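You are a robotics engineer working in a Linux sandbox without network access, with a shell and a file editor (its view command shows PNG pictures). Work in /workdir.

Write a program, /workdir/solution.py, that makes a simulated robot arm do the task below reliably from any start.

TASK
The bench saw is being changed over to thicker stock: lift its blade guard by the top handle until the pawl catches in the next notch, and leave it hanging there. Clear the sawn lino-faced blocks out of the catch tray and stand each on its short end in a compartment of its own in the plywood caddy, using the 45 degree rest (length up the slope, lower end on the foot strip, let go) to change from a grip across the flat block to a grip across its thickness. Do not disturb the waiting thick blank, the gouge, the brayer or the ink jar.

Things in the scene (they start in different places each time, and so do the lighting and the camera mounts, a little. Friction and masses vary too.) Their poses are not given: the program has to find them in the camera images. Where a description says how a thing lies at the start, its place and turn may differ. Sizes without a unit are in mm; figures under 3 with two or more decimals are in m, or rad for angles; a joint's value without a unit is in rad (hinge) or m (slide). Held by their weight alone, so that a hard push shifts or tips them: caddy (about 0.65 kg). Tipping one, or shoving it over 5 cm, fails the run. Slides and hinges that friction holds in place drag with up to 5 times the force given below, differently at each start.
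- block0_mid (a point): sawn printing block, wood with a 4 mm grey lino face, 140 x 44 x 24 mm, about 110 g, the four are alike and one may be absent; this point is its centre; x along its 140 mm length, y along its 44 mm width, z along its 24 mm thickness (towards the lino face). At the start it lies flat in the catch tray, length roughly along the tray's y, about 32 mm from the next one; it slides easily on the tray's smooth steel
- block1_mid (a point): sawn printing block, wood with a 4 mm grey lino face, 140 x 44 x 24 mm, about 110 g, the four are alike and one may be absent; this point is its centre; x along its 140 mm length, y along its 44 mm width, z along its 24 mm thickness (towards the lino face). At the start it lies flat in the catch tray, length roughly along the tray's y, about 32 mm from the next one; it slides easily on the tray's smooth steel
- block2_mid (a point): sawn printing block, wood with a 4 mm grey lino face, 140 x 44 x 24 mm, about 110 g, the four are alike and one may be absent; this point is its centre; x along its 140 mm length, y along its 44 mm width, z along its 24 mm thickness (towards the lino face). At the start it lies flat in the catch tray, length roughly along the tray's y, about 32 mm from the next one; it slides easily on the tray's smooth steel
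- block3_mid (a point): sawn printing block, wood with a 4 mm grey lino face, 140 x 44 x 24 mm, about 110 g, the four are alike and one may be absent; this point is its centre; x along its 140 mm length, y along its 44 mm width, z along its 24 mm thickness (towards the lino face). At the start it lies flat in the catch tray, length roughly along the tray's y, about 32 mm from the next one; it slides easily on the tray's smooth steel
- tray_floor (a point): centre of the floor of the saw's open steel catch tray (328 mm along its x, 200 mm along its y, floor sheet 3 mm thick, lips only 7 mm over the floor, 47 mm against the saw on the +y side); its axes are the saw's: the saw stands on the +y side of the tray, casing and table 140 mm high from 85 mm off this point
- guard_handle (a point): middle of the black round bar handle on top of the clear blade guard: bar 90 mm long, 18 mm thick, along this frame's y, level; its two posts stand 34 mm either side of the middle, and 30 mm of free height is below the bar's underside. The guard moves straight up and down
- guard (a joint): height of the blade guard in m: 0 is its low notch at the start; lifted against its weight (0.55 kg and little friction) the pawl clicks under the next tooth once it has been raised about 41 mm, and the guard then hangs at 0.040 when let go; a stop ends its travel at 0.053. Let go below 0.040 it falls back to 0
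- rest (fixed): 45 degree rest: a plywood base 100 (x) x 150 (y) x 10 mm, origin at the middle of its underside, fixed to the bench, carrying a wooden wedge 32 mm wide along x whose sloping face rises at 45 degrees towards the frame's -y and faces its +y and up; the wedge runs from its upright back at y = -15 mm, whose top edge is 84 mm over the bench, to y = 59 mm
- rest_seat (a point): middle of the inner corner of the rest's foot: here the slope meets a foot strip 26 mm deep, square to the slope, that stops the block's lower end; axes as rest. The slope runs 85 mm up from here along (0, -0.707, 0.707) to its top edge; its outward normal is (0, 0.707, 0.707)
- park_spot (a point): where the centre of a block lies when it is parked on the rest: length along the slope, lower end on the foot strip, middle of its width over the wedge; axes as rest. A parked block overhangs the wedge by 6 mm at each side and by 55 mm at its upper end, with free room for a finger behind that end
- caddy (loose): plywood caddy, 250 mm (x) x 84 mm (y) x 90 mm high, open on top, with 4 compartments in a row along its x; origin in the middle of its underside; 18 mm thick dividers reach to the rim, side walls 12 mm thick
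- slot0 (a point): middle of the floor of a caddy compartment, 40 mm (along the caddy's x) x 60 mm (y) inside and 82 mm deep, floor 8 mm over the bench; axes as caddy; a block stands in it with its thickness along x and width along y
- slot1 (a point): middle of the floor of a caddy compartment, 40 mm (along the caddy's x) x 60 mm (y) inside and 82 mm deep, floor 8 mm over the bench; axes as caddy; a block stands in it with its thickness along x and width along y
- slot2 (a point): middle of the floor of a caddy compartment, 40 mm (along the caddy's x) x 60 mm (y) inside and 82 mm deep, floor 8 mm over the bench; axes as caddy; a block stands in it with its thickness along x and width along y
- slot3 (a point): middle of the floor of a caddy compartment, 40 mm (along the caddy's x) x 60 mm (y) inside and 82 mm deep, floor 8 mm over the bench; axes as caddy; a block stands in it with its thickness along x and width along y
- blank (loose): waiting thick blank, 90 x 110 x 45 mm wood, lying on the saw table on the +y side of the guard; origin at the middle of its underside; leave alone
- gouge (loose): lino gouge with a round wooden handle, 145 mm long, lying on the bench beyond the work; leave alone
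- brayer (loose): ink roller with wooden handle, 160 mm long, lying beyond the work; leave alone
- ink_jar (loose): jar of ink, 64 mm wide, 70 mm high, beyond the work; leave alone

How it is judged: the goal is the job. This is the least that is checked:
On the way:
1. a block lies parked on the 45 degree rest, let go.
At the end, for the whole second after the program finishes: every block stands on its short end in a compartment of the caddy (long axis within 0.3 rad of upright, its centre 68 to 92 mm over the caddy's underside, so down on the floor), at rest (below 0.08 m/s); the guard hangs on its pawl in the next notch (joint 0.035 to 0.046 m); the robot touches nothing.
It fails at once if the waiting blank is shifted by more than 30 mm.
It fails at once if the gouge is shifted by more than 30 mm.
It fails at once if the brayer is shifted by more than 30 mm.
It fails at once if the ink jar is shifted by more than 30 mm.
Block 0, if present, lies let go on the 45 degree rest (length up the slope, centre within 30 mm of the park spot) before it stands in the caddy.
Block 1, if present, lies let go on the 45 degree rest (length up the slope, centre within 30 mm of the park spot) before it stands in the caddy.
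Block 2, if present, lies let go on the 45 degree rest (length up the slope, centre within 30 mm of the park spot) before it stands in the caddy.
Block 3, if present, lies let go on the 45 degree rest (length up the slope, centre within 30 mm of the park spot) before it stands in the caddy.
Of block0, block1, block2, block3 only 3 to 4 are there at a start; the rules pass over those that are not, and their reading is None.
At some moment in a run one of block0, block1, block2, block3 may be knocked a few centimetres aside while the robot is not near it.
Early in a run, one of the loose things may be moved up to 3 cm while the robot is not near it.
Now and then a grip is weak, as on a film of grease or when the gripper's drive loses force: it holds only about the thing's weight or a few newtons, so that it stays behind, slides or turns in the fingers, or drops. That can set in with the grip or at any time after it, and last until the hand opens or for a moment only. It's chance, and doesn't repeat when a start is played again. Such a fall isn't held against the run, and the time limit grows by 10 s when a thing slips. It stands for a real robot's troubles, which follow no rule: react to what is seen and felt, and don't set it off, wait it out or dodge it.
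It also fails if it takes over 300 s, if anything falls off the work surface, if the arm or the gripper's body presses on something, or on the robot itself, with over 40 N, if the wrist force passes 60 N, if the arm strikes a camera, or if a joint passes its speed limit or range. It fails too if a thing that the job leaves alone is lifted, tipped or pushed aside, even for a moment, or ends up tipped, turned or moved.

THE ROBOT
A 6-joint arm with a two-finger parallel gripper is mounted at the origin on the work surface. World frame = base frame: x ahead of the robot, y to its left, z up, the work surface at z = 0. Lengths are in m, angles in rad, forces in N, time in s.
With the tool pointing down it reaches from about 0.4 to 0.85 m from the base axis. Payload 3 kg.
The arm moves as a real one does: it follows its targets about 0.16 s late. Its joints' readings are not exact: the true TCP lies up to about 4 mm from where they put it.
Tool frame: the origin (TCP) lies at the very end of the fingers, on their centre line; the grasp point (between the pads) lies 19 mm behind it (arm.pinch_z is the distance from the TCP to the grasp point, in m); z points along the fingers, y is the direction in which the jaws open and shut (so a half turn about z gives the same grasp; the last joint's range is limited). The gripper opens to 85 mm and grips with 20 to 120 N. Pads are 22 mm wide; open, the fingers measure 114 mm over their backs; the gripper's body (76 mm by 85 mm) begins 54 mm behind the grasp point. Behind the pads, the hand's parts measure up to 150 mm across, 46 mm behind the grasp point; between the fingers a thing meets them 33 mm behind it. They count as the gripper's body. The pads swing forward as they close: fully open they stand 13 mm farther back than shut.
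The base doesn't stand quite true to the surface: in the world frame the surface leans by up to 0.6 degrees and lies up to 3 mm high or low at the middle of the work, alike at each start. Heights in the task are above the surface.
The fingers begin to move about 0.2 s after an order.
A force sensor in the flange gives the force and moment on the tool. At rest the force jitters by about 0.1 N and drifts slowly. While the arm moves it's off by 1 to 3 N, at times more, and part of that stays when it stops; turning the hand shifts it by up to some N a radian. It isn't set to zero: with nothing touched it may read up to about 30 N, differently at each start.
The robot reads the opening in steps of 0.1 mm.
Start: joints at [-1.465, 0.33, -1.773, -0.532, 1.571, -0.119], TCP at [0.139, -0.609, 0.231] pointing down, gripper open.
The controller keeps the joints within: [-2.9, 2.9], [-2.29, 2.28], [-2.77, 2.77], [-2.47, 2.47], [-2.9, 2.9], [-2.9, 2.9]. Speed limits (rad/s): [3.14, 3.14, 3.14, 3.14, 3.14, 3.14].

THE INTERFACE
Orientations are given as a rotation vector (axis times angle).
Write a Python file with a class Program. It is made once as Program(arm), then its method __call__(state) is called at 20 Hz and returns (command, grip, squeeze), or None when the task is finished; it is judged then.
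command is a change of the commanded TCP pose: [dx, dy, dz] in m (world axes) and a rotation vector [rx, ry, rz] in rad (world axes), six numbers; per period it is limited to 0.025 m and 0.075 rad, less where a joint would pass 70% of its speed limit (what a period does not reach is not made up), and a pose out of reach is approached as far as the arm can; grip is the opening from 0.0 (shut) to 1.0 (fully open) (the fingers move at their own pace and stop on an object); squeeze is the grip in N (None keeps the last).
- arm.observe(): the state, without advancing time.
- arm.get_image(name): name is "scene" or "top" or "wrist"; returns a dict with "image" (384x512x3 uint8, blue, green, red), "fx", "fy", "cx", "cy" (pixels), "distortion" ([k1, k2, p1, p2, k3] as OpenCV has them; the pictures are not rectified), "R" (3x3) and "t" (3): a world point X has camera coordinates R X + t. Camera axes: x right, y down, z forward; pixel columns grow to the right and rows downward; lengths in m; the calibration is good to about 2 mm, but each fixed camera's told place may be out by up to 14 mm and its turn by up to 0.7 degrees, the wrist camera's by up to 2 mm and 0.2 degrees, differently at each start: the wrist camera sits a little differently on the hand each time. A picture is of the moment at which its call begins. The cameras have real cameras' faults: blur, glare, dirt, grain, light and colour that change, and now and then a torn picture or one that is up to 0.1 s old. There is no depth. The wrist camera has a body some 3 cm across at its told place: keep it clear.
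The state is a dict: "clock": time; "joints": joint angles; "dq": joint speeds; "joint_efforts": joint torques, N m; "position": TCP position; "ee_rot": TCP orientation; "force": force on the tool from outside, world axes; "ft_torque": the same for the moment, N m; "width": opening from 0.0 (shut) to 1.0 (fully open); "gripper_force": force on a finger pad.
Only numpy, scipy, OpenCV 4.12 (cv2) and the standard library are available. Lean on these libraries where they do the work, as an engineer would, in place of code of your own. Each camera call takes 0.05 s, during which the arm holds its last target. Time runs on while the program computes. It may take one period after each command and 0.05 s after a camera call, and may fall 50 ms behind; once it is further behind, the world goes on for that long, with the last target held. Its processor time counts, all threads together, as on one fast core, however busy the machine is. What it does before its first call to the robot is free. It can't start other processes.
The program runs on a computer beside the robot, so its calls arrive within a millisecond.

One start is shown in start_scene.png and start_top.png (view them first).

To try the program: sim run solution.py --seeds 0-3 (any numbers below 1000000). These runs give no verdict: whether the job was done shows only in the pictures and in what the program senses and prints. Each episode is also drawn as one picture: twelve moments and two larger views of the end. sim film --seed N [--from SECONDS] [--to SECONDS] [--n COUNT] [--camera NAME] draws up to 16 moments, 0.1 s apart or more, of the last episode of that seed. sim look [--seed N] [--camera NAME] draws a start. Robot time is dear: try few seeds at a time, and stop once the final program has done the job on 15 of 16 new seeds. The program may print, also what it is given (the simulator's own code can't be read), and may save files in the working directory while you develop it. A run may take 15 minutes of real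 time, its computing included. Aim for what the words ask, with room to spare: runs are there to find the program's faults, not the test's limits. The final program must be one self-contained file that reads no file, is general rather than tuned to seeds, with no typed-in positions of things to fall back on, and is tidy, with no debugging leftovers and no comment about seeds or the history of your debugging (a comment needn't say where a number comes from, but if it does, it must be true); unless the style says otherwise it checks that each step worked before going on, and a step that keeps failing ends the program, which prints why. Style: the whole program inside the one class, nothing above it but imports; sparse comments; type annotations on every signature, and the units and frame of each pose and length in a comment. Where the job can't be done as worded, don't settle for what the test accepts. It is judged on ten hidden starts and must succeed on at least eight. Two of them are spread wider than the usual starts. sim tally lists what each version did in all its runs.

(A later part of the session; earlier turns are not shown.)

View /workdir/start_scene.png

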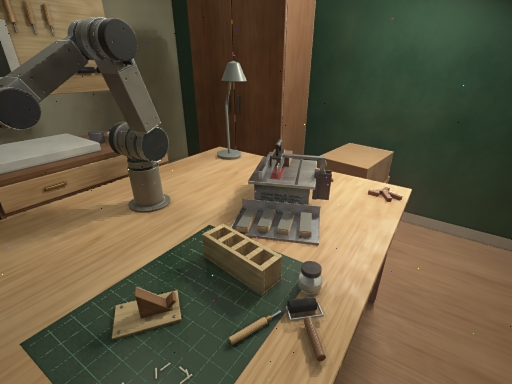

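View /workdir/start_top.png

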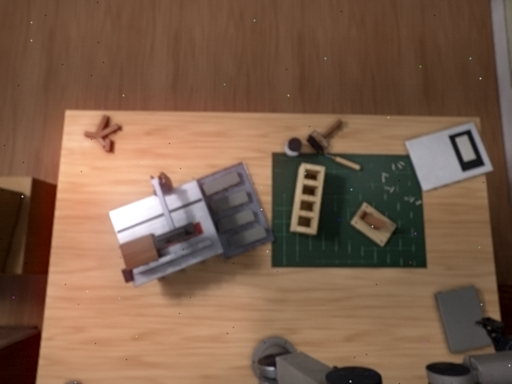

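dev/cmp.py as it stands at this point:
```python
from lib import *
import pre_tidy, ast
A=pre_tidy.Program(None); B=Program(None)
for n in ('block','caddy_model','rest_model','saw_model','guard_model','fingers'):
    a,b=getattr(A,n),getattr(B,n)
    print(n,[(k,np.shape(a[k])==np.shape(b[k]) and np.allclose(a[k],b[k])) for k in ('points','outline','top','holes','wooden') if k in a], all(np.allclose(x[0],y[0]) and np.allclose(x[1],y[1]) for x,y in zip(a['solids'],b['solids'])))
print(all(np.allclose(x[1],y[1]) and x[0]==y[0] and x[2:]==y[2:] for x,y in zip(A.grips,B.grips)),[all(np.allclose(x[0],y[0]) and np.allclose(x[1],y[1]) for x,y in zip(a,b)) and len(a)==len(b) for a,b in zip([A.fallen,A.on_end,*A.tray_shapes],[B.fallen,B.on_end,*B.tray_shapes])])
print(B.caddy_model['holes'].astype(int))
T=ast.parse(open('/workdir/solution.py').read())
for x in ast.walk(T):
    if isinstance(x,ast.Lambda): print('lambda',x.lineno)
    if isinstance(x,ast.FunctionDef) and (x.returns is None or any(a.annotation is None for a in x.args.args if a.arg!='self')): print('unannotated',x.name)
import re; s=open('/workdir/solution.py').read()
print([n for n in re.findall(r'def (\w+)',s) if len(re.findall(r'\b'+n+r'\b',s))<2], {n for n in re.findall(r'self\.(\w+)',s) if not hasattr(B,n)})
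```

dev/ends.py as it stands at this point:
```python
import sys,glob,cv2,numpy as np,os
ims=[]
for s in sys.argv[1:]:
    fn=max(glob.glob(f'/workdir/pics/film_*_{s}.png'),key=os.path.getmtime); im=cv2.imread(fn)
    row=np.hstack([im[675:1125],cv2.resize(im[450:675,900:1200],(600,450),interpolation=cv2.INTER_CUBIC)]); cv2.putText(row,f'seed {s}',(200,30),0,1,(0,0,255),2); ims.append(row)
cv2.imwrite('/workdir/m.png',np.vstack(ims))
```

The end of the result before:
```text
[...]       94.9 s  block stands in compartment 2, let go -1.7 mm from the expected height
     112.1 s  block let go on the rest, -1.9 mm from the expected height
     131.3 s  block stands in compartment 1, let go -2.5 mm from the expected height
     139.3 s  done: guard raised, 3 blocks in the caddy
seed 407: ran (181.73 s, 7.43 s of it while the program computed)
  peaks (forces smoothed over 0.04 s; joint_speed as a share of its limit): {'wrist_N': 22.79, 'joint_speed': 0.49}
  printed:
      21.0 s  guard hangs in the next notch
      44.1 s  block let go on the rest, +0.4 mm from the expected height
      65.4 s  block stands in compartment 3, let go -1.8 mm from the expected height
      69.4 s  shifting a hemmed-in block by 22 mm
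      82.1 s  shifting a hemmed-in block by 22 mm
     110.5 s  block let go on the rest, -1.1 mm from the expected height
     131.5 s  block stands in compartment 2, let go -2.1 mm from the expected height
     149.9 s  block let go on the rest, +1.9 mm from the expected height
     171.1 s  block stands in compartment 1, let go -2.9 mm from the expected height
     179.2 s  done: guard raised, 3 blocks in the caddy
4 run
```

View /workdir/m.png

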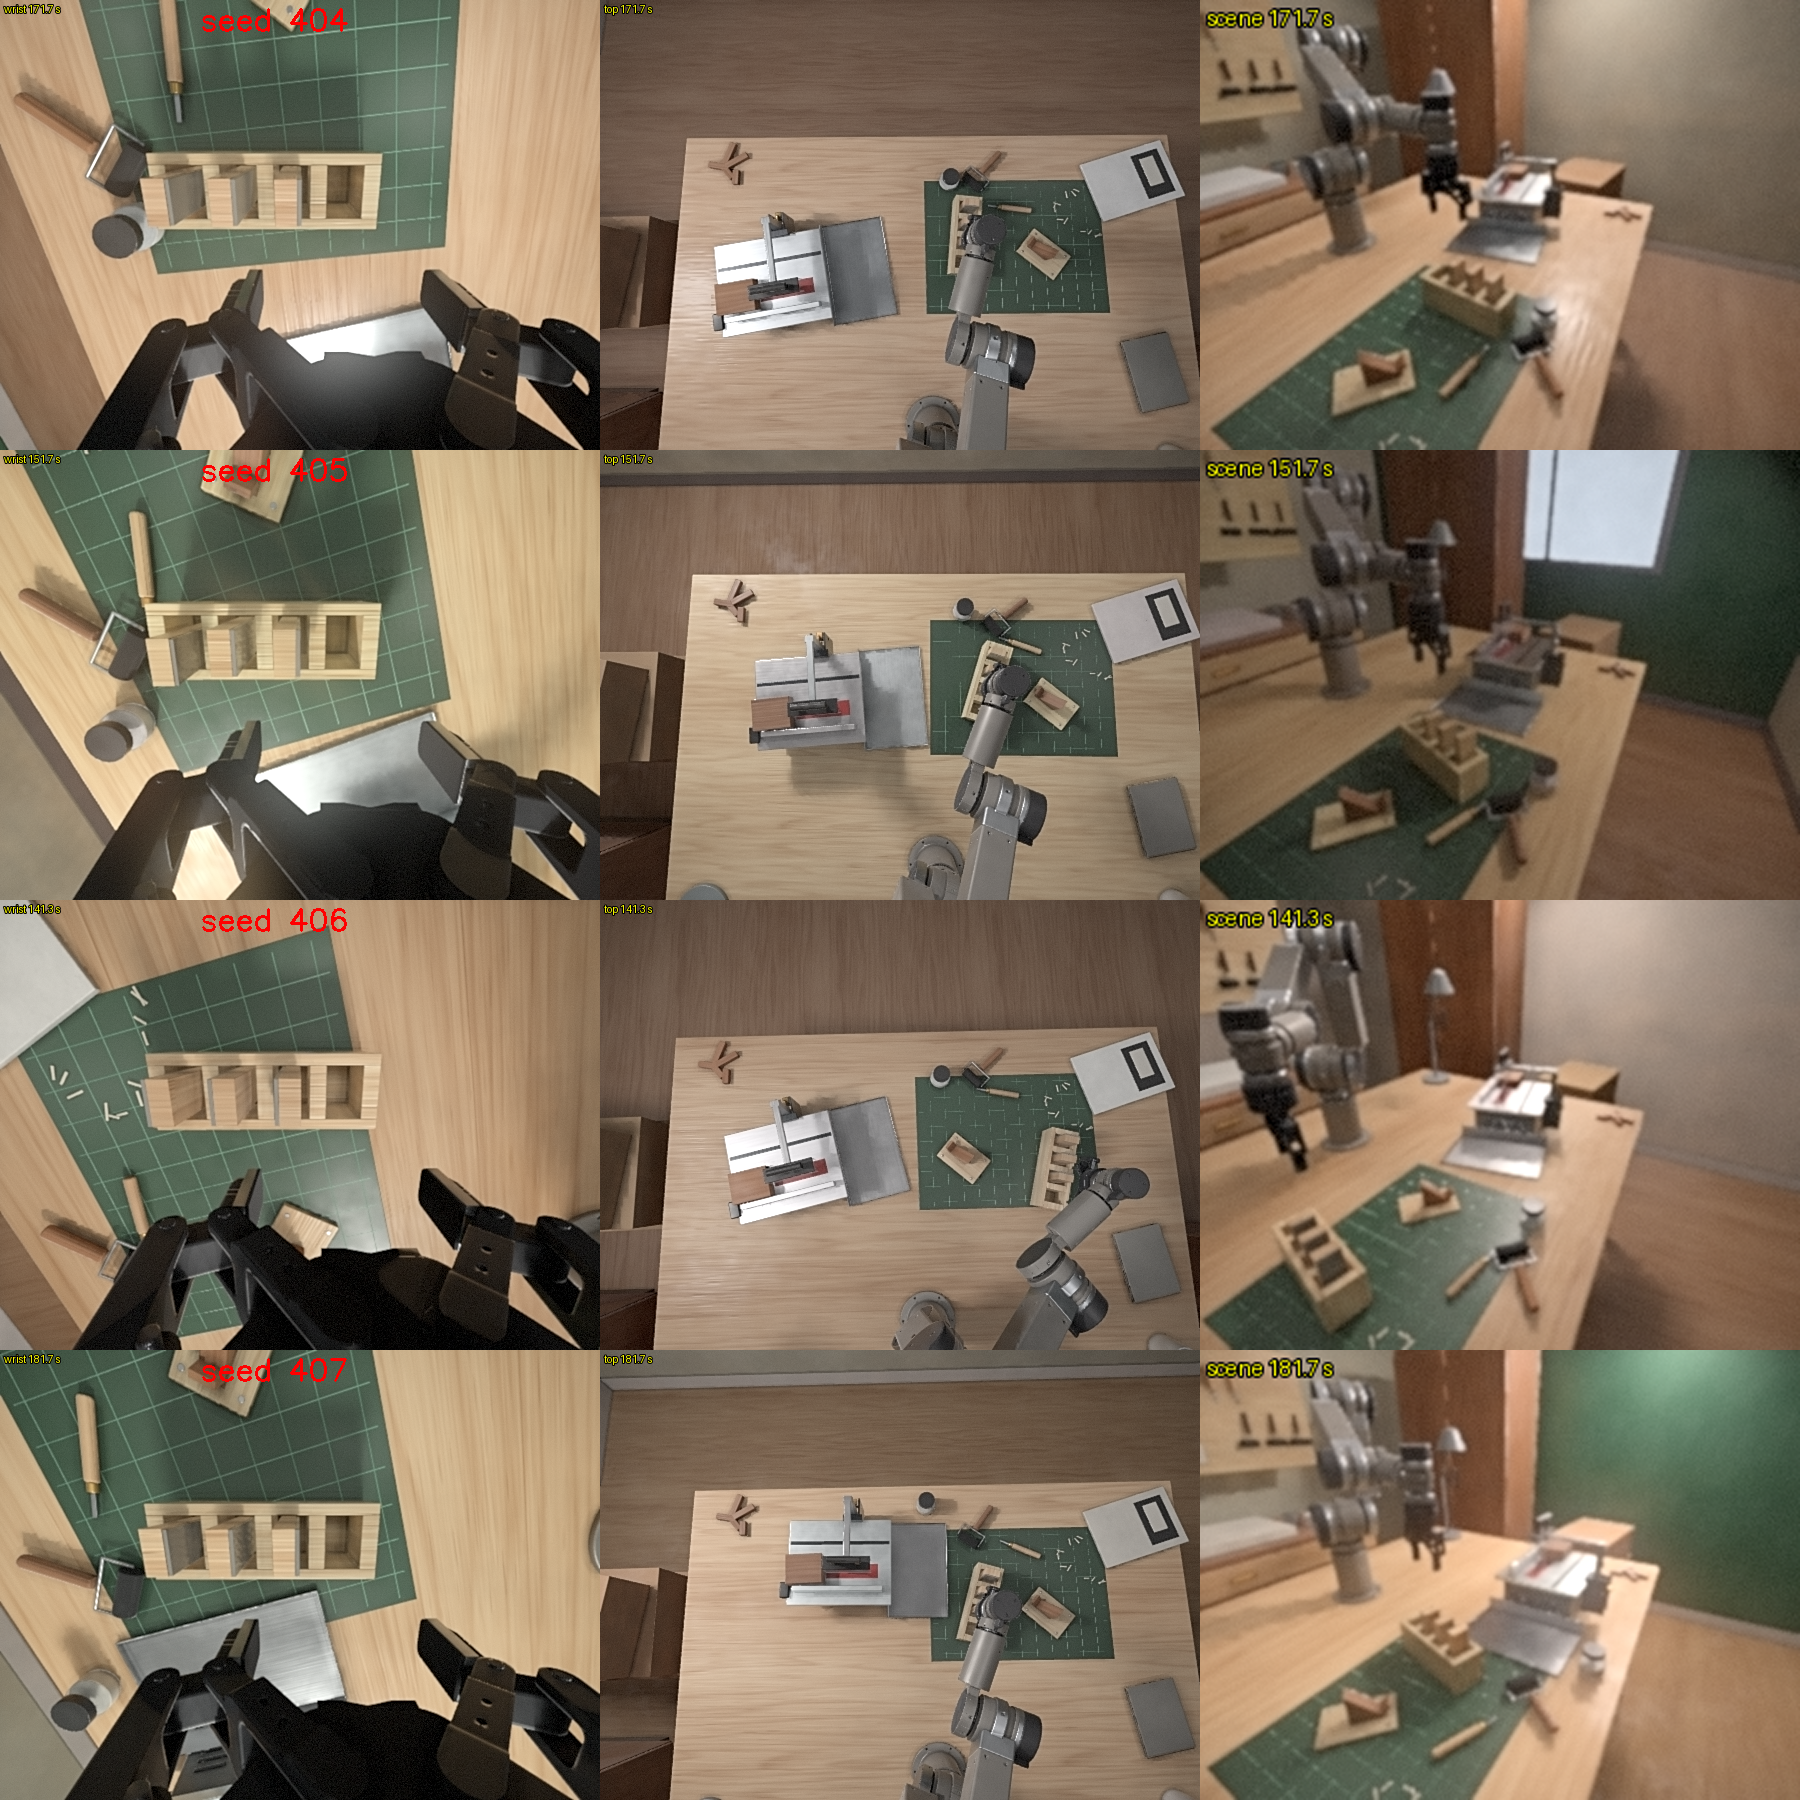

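```bash
cd /workdir; sim film --seed 406 --from 33 --to 47 --n 16 --camera wrist; sim film --seed 405 --from 52 --to 70 --n 16 --camera wrist
```

```text
picture: /workdir/pics/part_8_406.png
picture: /workdir/pics/part_9_405.png
```

View /workdir/pics/part_8_406.png

View /workdir/pics/part_9_405.png

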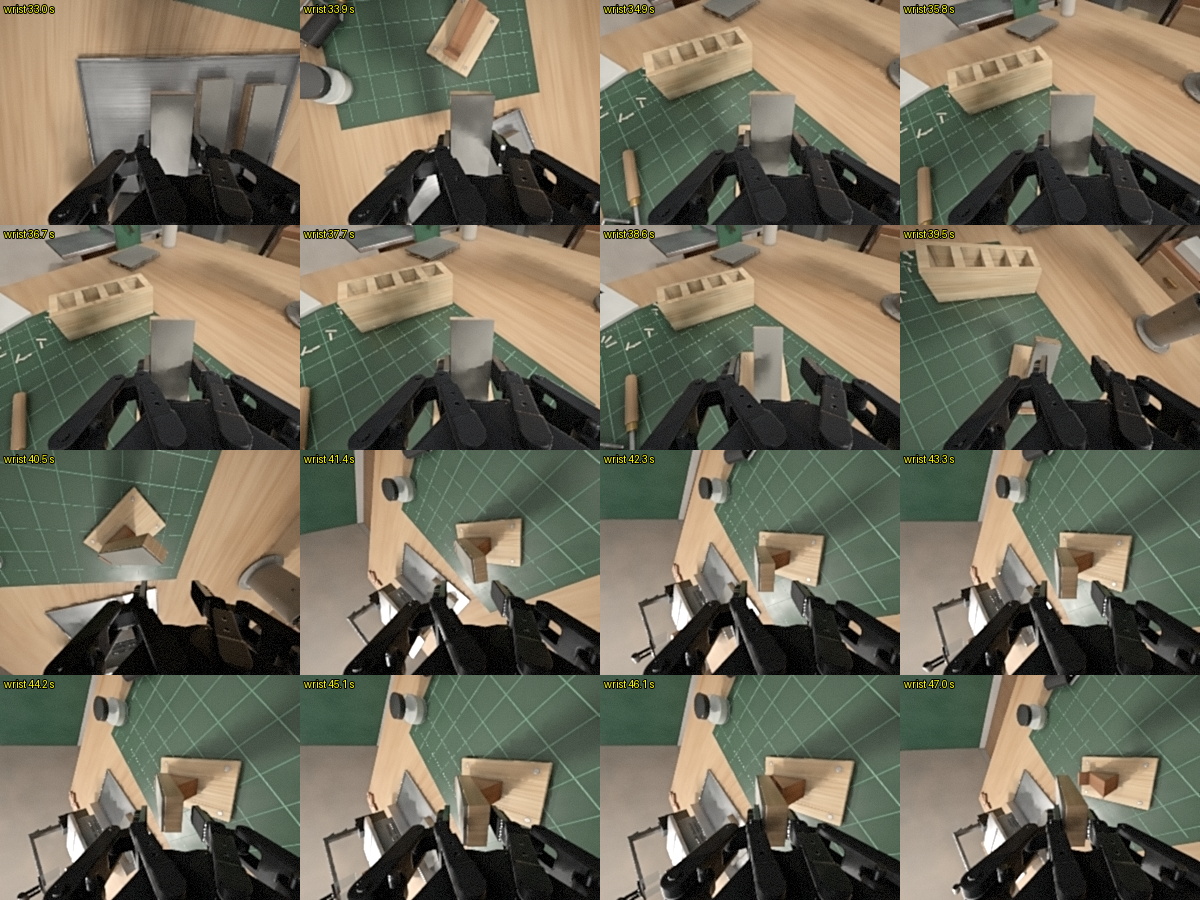

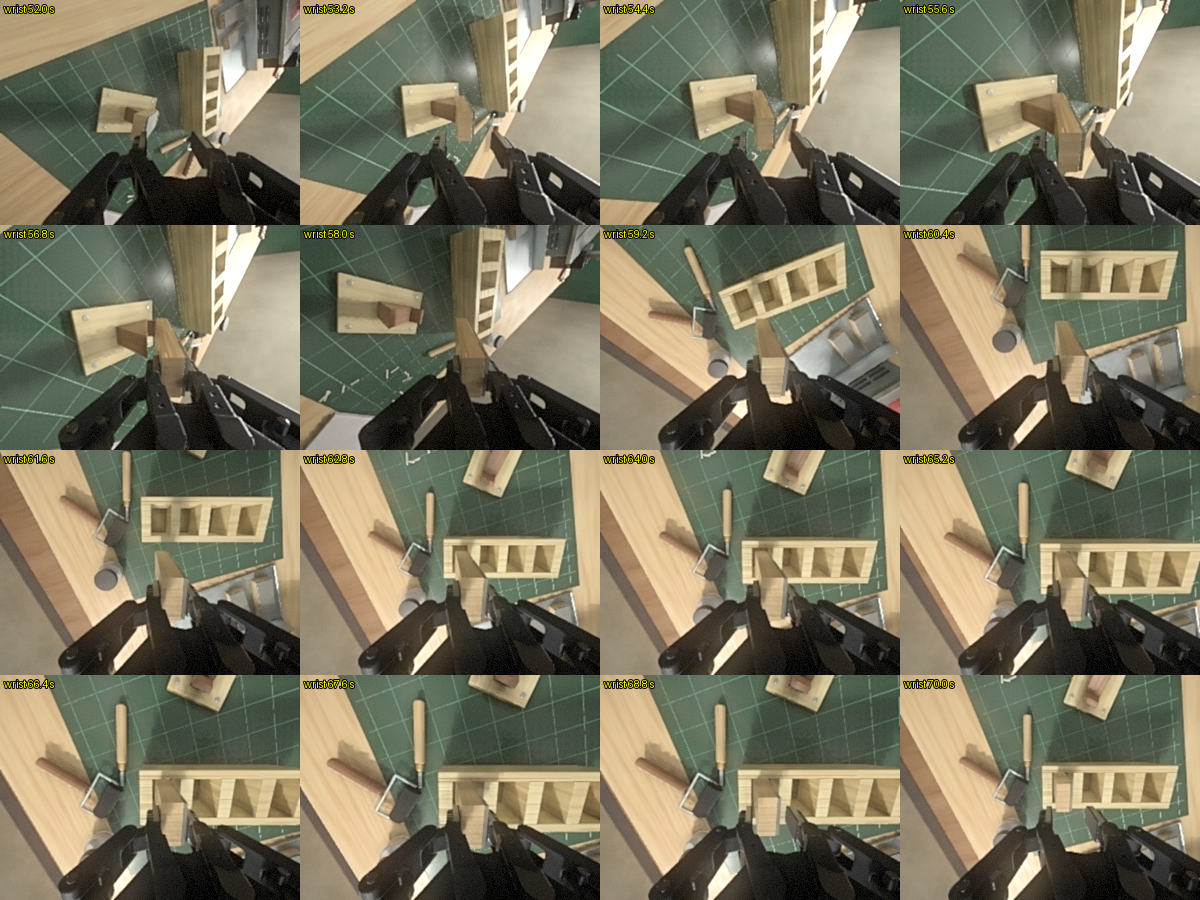

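```bash
cd /workdir; sim run solution.py --seeds 408-411 | tee dev/final_5.txt | grep -vE "drawn"; python3 dev/ends.py 408 409 410 411
```

View /workdir/m.png

```text
seed 408: ran (144.5 s, 6.25 s of it while the program computed)
  peaks (forces smoothed over 0.04 s; joint_speed as a share of its limit): {'wrist_N': 29.09, 'joint_speed': 0.43}
  printed:
      18.2 s  guard hangs in the next notch
      39.5 s  block let go on the rest, -2.5 mm from the expected height
      62.5 s  block stands in compartment 3, let go -0.1 mm from the expected height
      79.3 s  block let go on the rest, -1.1 mm from the expected height
      98.4 s  block stands in compartment 2, let go -0.7 mm from the expected height
     115.2 s  block let go on the rest, -1.1 mm from the expected height
     134.7 s  block stands in compartment 1, let go -1.3 mm from the expected height
     142.6 s  done: guard raised, 3 blocks in the caddy
seed 409: ran (144.81 s, 5.61 s of it while the program computed)
  peaks (forces smoothed over 0.04 s; joint_speed as a share of its limit): {'wrist_N': 23.8, 'joint_speed': 0.51}
  printed:
      18.0 s  guard hangs in the next notch
      39.7 s  block let go on the rest, -2.5 mm from the expected height
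      60.2 s  block stands in compartment 3, let go -2.5 mm from the expected height
      77.6 s  block let go on the rest, -2.7 mm from the expected height
      98.0 s  block stands in compartment 2, let go -2.8 mm from the expected height
     115.8 s  block let go on the rest, -1.2 mm from the expected height
     136.2 s  block stands in compartment 1, let go -2.8 mm from the expected height
     142.8 s  done: guard raised, 3 blocks in the caddy
seed 410: ran (141.09 s, 6.34 s of it while the program computed)
  peaks (forces smoothed over 0.04 s; joint_speed as a share of its limit): {'wrist_N': 22.37, 'joint_speed': 0.4}
  printed:
      18.1 s  guard hangs in the next notch
      39.0 s  block let go on the rest, -8.4 mm from the expected height
      58.1 s  block stands in compartment 3, let go -1.6 mm from the expected height
      76.3 s  block let go on the rest, -8.9 mm from the expected height
      95.7 s  block stands in compartment 2, let go -1.8 mm from the expected height
     113.1 s  block let go on the rest, -4.1 mm from the expected height
     132.7 s  block stands in compartment 1, let go -2.5 mm from the expected height
     139.2 s  done: guard raised, 3 blocks in the caddy
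seed 411: ran (139.07 s, 6.12 s of it while the program computed)
  peaks (forces smoothed over 0.04 s; joint_speed as a share of its limit): {'wrist_N': 28.58, 'joint_speed': 0.43}
  printed:
      17.4 s  guard hangs in the next notch
      38.3 s  block let go on the rest, +0.7 mm from the expected height
      57.4 s  block stands in compartment 3, let go +0.4 mm from the expected height
      74.6 s  block let go on the rest, -2.7 mm from the expected height
      93.7 s  block stands in compartment 2, let go -0.6 mm from the expected height
     110.6 s  block let go on the rest, -1.9 mm from the expected height
     129.8 s  block stands in compartment 1, let go -0.6 mm from the expected height
     137.1 s  done: guard raised, 3 blocks in the caddy
4 run
```

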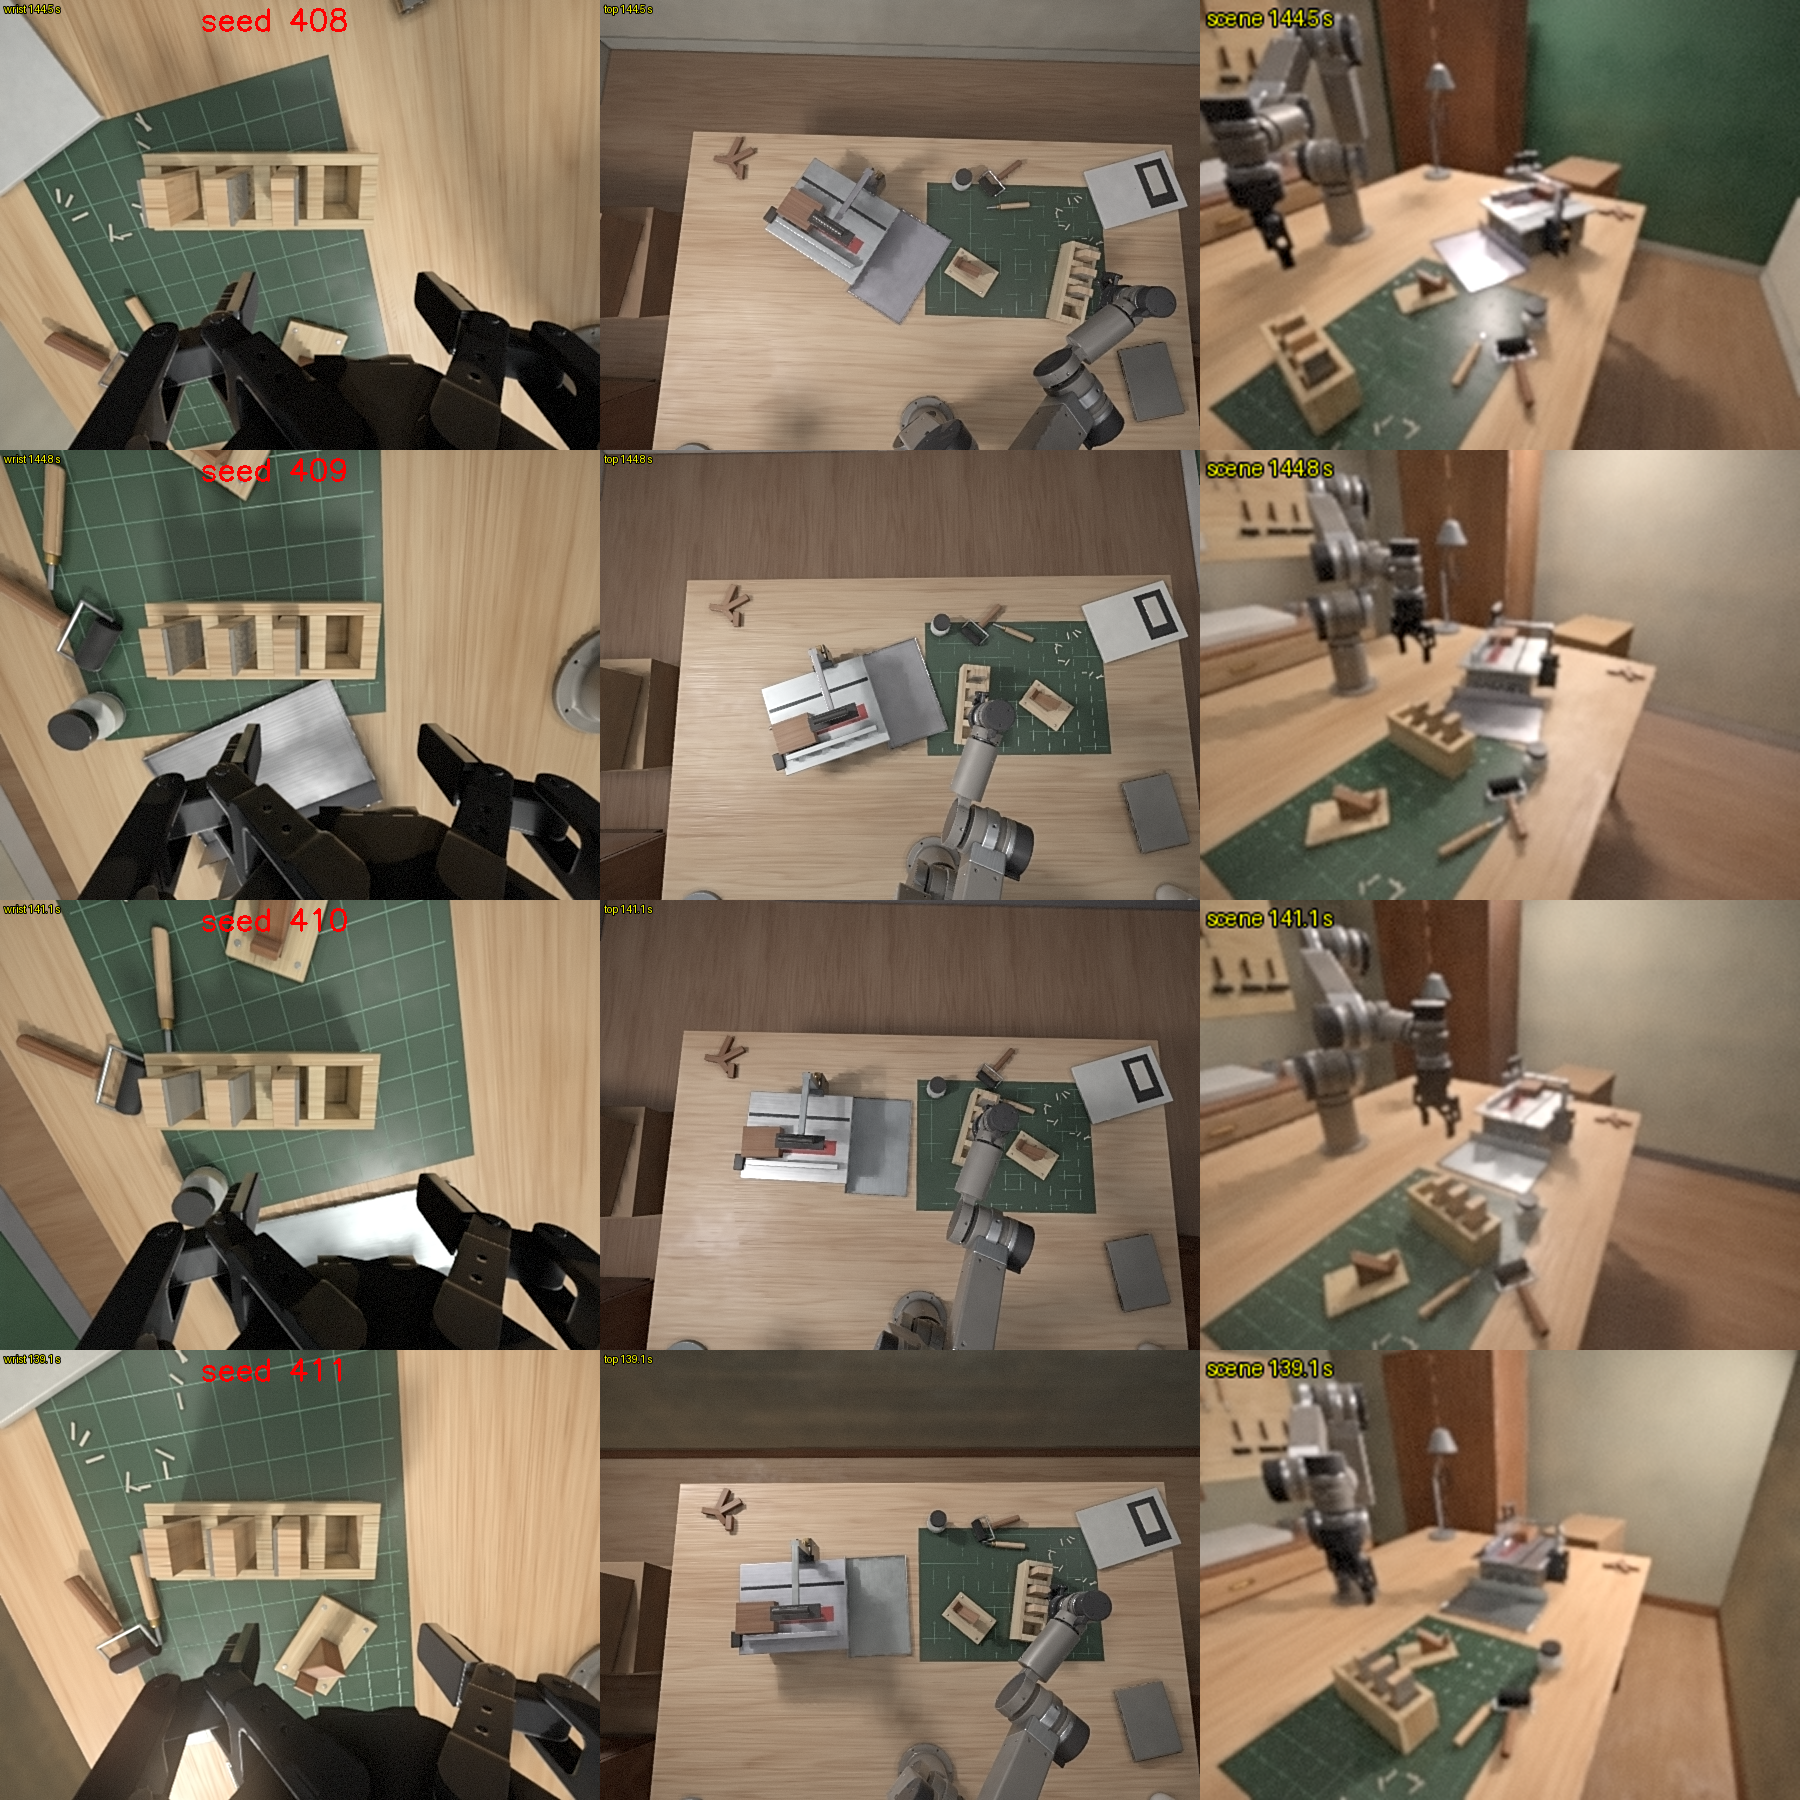

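```bash
cd /workdir; sim run solution.py --seeds 412-415 | tee dev/final_6.txt | grep -vE "drawn"; python3 dev/ends.py 412 413 414 415
```

View /workdir/m.png

```text
seed 412: ran (191.34 s, 7.54 s of it while the program computed)
  peaks (forces smoothed over 0.04 s; joint_speed as a share of its limit): {'wrist_N': 32.36, 'joint_speed': 0.43}
  printed:
      18.0 s  guard hangs in the next notch
      40.2 s  block let go on the rest, -3.4 mm from the expected height
      59.6 s  block stands in compartment 3, let go -0.4 mm from the expected height
      76.8 s  block let go on the rest, -5.6 mm from the expected height
      96.2 s  block stands in compartment 2, let go -0.9 mm from the expected height
     107.0 s  the grip is too weak to carry the block
     125.1 s  block let go on the rest, -3.4 mm from the expected height
     144.4 s  block stands in compartment 1, let go -2.9 mm from the expected height
     162.0 s  block let go on the rest, -2.7 mm from the expected height
     181.4 s  block stands in compartment 0, let go -2.7 mm from the expected height
     189.5 s  done: guard raised, 4 blocks in the caddy
seed 413: ran (182.94 s, 6.34 s of it while the program computed)
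  peaks (forces smoothed over 0.04 s; joint_speed as a share of its limit): {'wrist_N': 26.25, 'joint_speed': 0.4}
  printed:
      17.3 s  guard hangs in the next notch
      36.3 s  block let go on the rest, -0.7 mm from the expected height
      55.5 s  block stands in compartment 3, let go -1.3 mm from the expected height
      72.2 s  block let go on the rest, -0.7 mm from the expected height
      91.5 s  block stands in compartment 2, let go -2.4 mm from the expected height
     107.6 s  block let go on the rest, -2.9 mm from the expected height
     127.1 s  block stands in compartment 1, let go -2.6 mm from the expected height
     137.0 s  the grip is too weak to carry the block
     155.5 s  block let go on the rest, -1.4 mm from the expected height
     175.1 s  block stands in compartment 0, let go -3.1 mm from the expected height
     181.0 s  done: guard raised, 4 blocks in the caddy
seed 414: ran (186.49 s, 8.94 s of it while the program computed)
  peaks (forces smoothed over 0.04 s; joint_speed as a share of its limit): {'wrist_N': 26.53, 'joint_speed': 0.43}
  printed:
      18.4 s  guard hangs in the next notch
      39.5 s  block let go on the rest, -0.4 mm from the expected height
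      58.6 s  block stands in compartment 3, let go -0.5 mm from the expected height
      75.9 s  block let go on the rest, +0.4 mm from the expected height
      94.9 s  block stands in compartment 2, let go -1.0 mm from the expected height
      98.8 s  shifting a hemmed-in block by 16 mm
     121.8 s  block let go on the rest, +6.9 mm from the expected height
     141.2 s  block stands in compartment 1, let go -2.1 mm from the expected height
     157.9 s  block let go on the rest, -1.1 mm from the expected height
     177.1 s  block stands in compartment 0, let go -2.6 mm from the expected height
     184.6 s  done: guard raised, 4 blocks in the caddy
seed 415: ran (176.43 s, 7.68 s of it while the program computed)
  peaks (forces smoothed over 0.04 s; joint_speed as a share of its limit): {'wrist_N': 46.52, 'joint_speed': 0.5}
  printed:
      17.3 s  guard hangs in the next notch
      38.9 s  block let go on the rest, -1.1 mm from the expected height
      58.3 s  block stands in compartment 3, let go -1.3 mm from the expected height
      75.6 s  block let go on the rest, -5.5 mm from the expected height
      94.7 s  block stands in compartment 2, let go -1.2 mm from the expected height
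     111.4 s  block let go on the rest, -4.9 mm from the expected height
     130.6 s  block stands in compartment 1, let go -1.4 mm from the expected height
     148.2 s  block let go on the rest, -5.3 mm from the expected height
     167.3 s  block stands in compartment 0, let go -2.8 mm from the expected height
     174.5 s  done: guard raised, 4 blocks in the caddy
4 run
```

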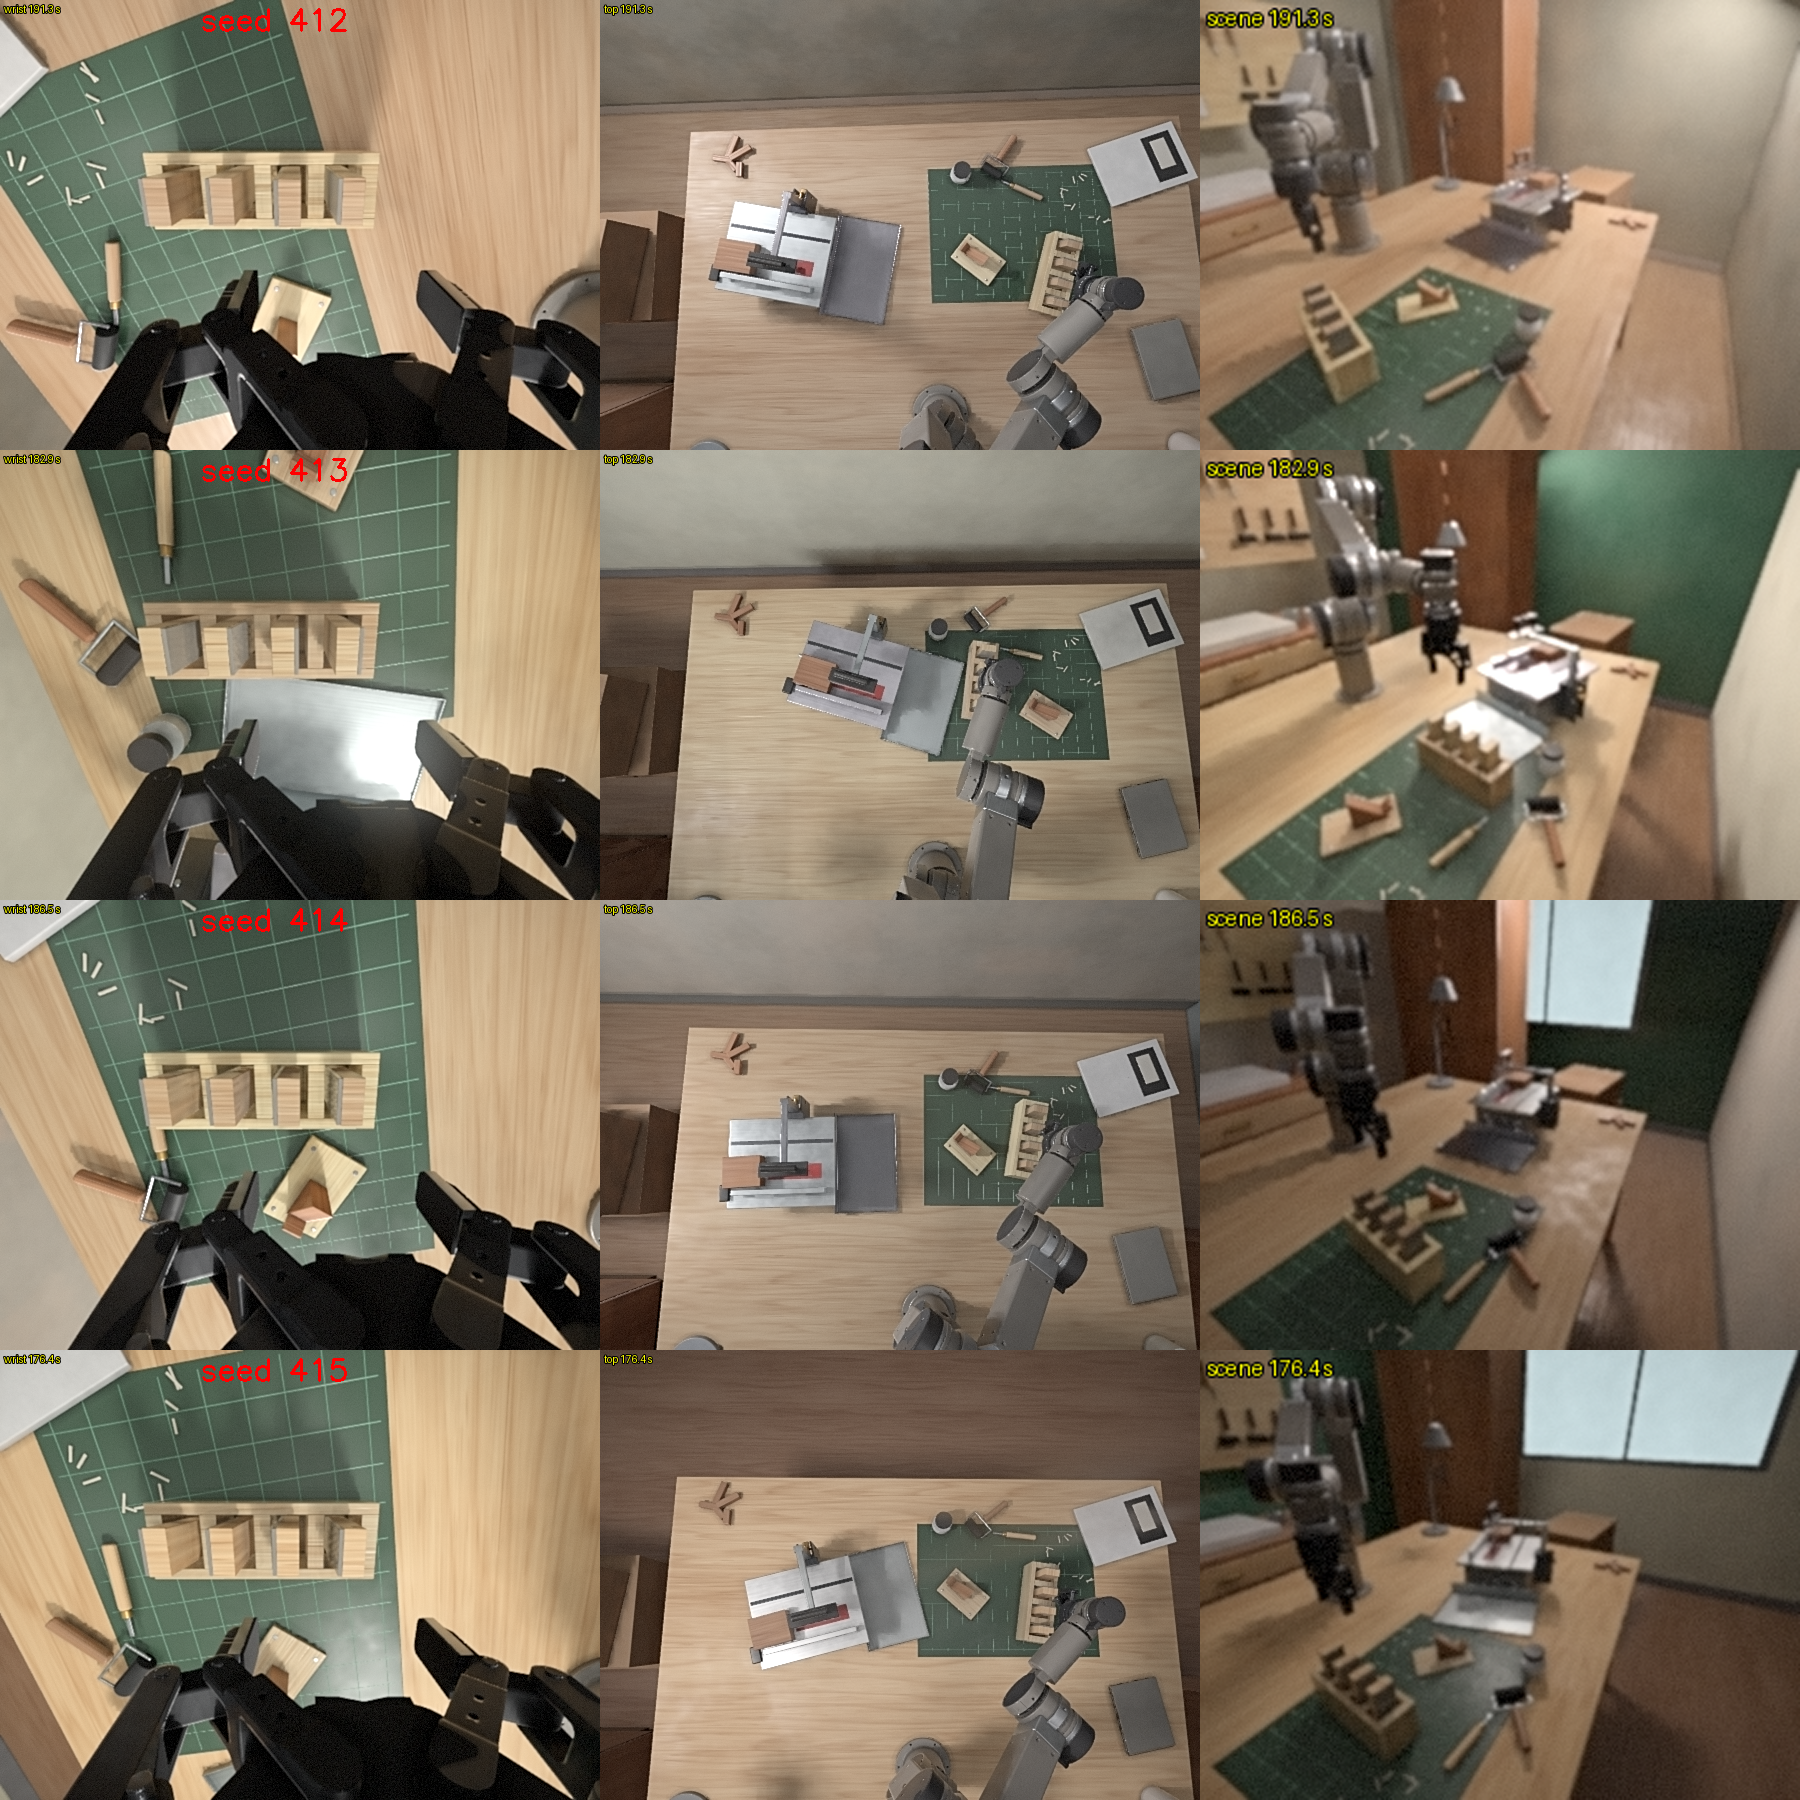

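```bash
cd /workdir; md5sum solution.py; sim tally | tail -32; awk 'length>120' solution.py; python3 - <<'E'
import ast,re
s=open('/workdir/solution.py').read(); t=ast.parse(s)
print([type(n).__name__ for n in t.body])
print('unannotated',[f.name for f in ast.walk(t) if isinstance(f,ast.FunctionDef) and (f.returns is None or any(a.annotation is None and a.arg!='self' for a in f.args.args+([f.args.vararg] if f.args.vararg else [])))])
print('unused',[f.name for f in ast.walk(t) if isinstance(f,ast.FunctionDef) and not f.name.startswith('__') and not re.search(r'self\.'+f.name+r'\b',s)])
print(re.findall(r'(?i)seed|debug|open\(|pickle|TODO',s), len(s.splitlines()))
E
cat dev/ends.py; ls pics | grep -E "_4(0|1)[0-9]"
```

```bash
cd /workdir; python3 - <<'E'
import cv2,glob,numpy as np,os
rows=[]
for s in range(400,416):
    im=cv2.imread(max(glob.glob(f'pics/film_*_{s}.png'),key=os.path.getmtime))
    a=im[70:135,120:210]; b=im[450+70:450+135,900+120:900+210]
    t=cv2.resize(np.hstack([a,b]),None,fx=2.6,fy=2.6,interpolation=cv2.INTER_CUBIC); cv2.putText(t,str(s),(4,16),0,.6,(0,0,255),2); rows.append(t)
cv2.imwrite('m.png',np.vstack([np.hstack(rows[i:i+4]) for i in range(0,16,4)]))
E
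```

View /workdir/m.png

```text
3d99f14ec4ef732a9a7d10f73dc44e60  solution.py
versions 1-18: 97 runs
version 19, dev/rec.py: 2 runs, on seeds 18,21; peak wrist force 15 N, highest fall 65 mm, largest shift of a thing to be left alone 0 mm
version 20, dev/rec.py: 2 runs, on seeds 18,24; peak wrist force 8 N, highest fall 73 mm, largest shift of a thing to be left alone 0 mm
version 21, dev/rec.py: 2 runs, on seeds 18,24; peak wrist force 32 N, highest fall 72 mm, largest shift of a thing to be left alone 0 mm
version 22, dev/rec.py: 2 runs, on seeds 18,24; peak wrist force 21 N, highest fall 71 mm, largest shift of a thing to be left alone 0 mm
version 23, dev/rec.py: 2 runs, on seeds 19-20; peak wrist force 23 N, highest fall 0 mm, largest shift of a thing to be left alone 0 mm
version 24, solution.py: 4 runs, on seeds 100-103; peak wrist force 28 N, highest fall 1 mm, largest shift of a thing to be left alone 0 mm
version 25, dev/rec.py: 1 runs, on seeds 102; peak wrist force 25 N, highest fall 0 mm, largest shift of a thing to be left alone 0 mm
version 26, solution.py: 4 runs, on seeds 200-203; peak wrist force 25 N, highest fall 1 mm, largest shift of a thing to be left alone 0 mm
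version 27, dev/rec.py: 1 runs, on seeds 202; peak wrist force 25 N, highest fall 0 mm, largest shift of a thing to be left alone 0 mm
version 28, solution.py: 8 runs, on seeds 300-307; peak wrist force 31 N, highest fall 1 mm, largest shift of a thing to be left alone 0 mm
version 29, dev/rec.py: 1 runs, on seeds 304; peak wrist force 1 N, highest fall 0 mm, largest shift of a thing to be left alone 0 mm
version 30, solution.py as it stands: 17 runs, on seeds 304,400-415; peak wrist force 46 N, highest fall 6 mm, largest shift of a thing to be left alone 0 mm
['Import', 'ImportFrom', 'ImportFrom', 'ImportFrom', 'Import', 'Import', 'ImportFrom', 'ImportFrom', 'ImportFrom', 'ClassDef']
unannotated []
unused []
[] 1310
import sys,glob,cv2,numpy as np,os
ims=[]
for s in sys.argv[1:]:
    fn=max(glob.glob(f'/workdir/pics/film_*_{s}.png'),key=os.path.getmtime); im=cv2.imread(fn)
    row=np.hstack([im[675:1125],cv2.resize(im[450:675,900:1200],(600,450),interpolation=cv2.INTER_CUBIC)]); cv2.putText(row,f'seed {s}',(200,30),0,1,(0,0,255),2); ims.append(row)
cv2.imwrite('/workdir/m.png',np.vstack(ims))
film_131_400.png
film_131_401.png
film_131_402.png
film_131_403.png
film_135_404.png
film_135_405.png
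film_135_406.png
film_135_407.png
film_139_408.png
film_139_409.png
film_139_410.png
film_139_411.png
film_143_412.png
film_143_413.png
film_143_414.png
film_143_415.png
part_8_406.png
part_9_405.png
```

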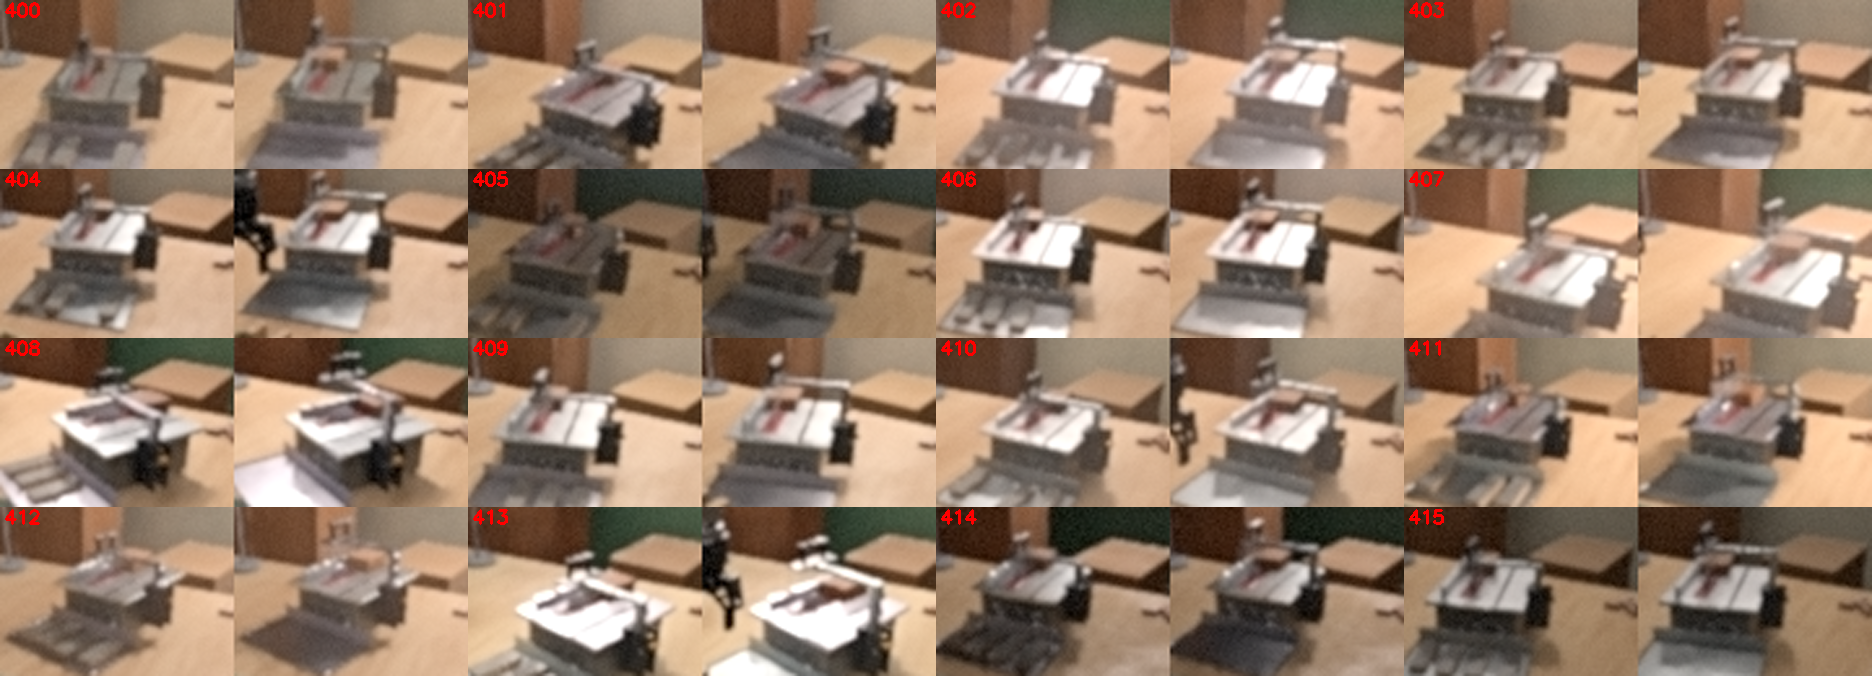

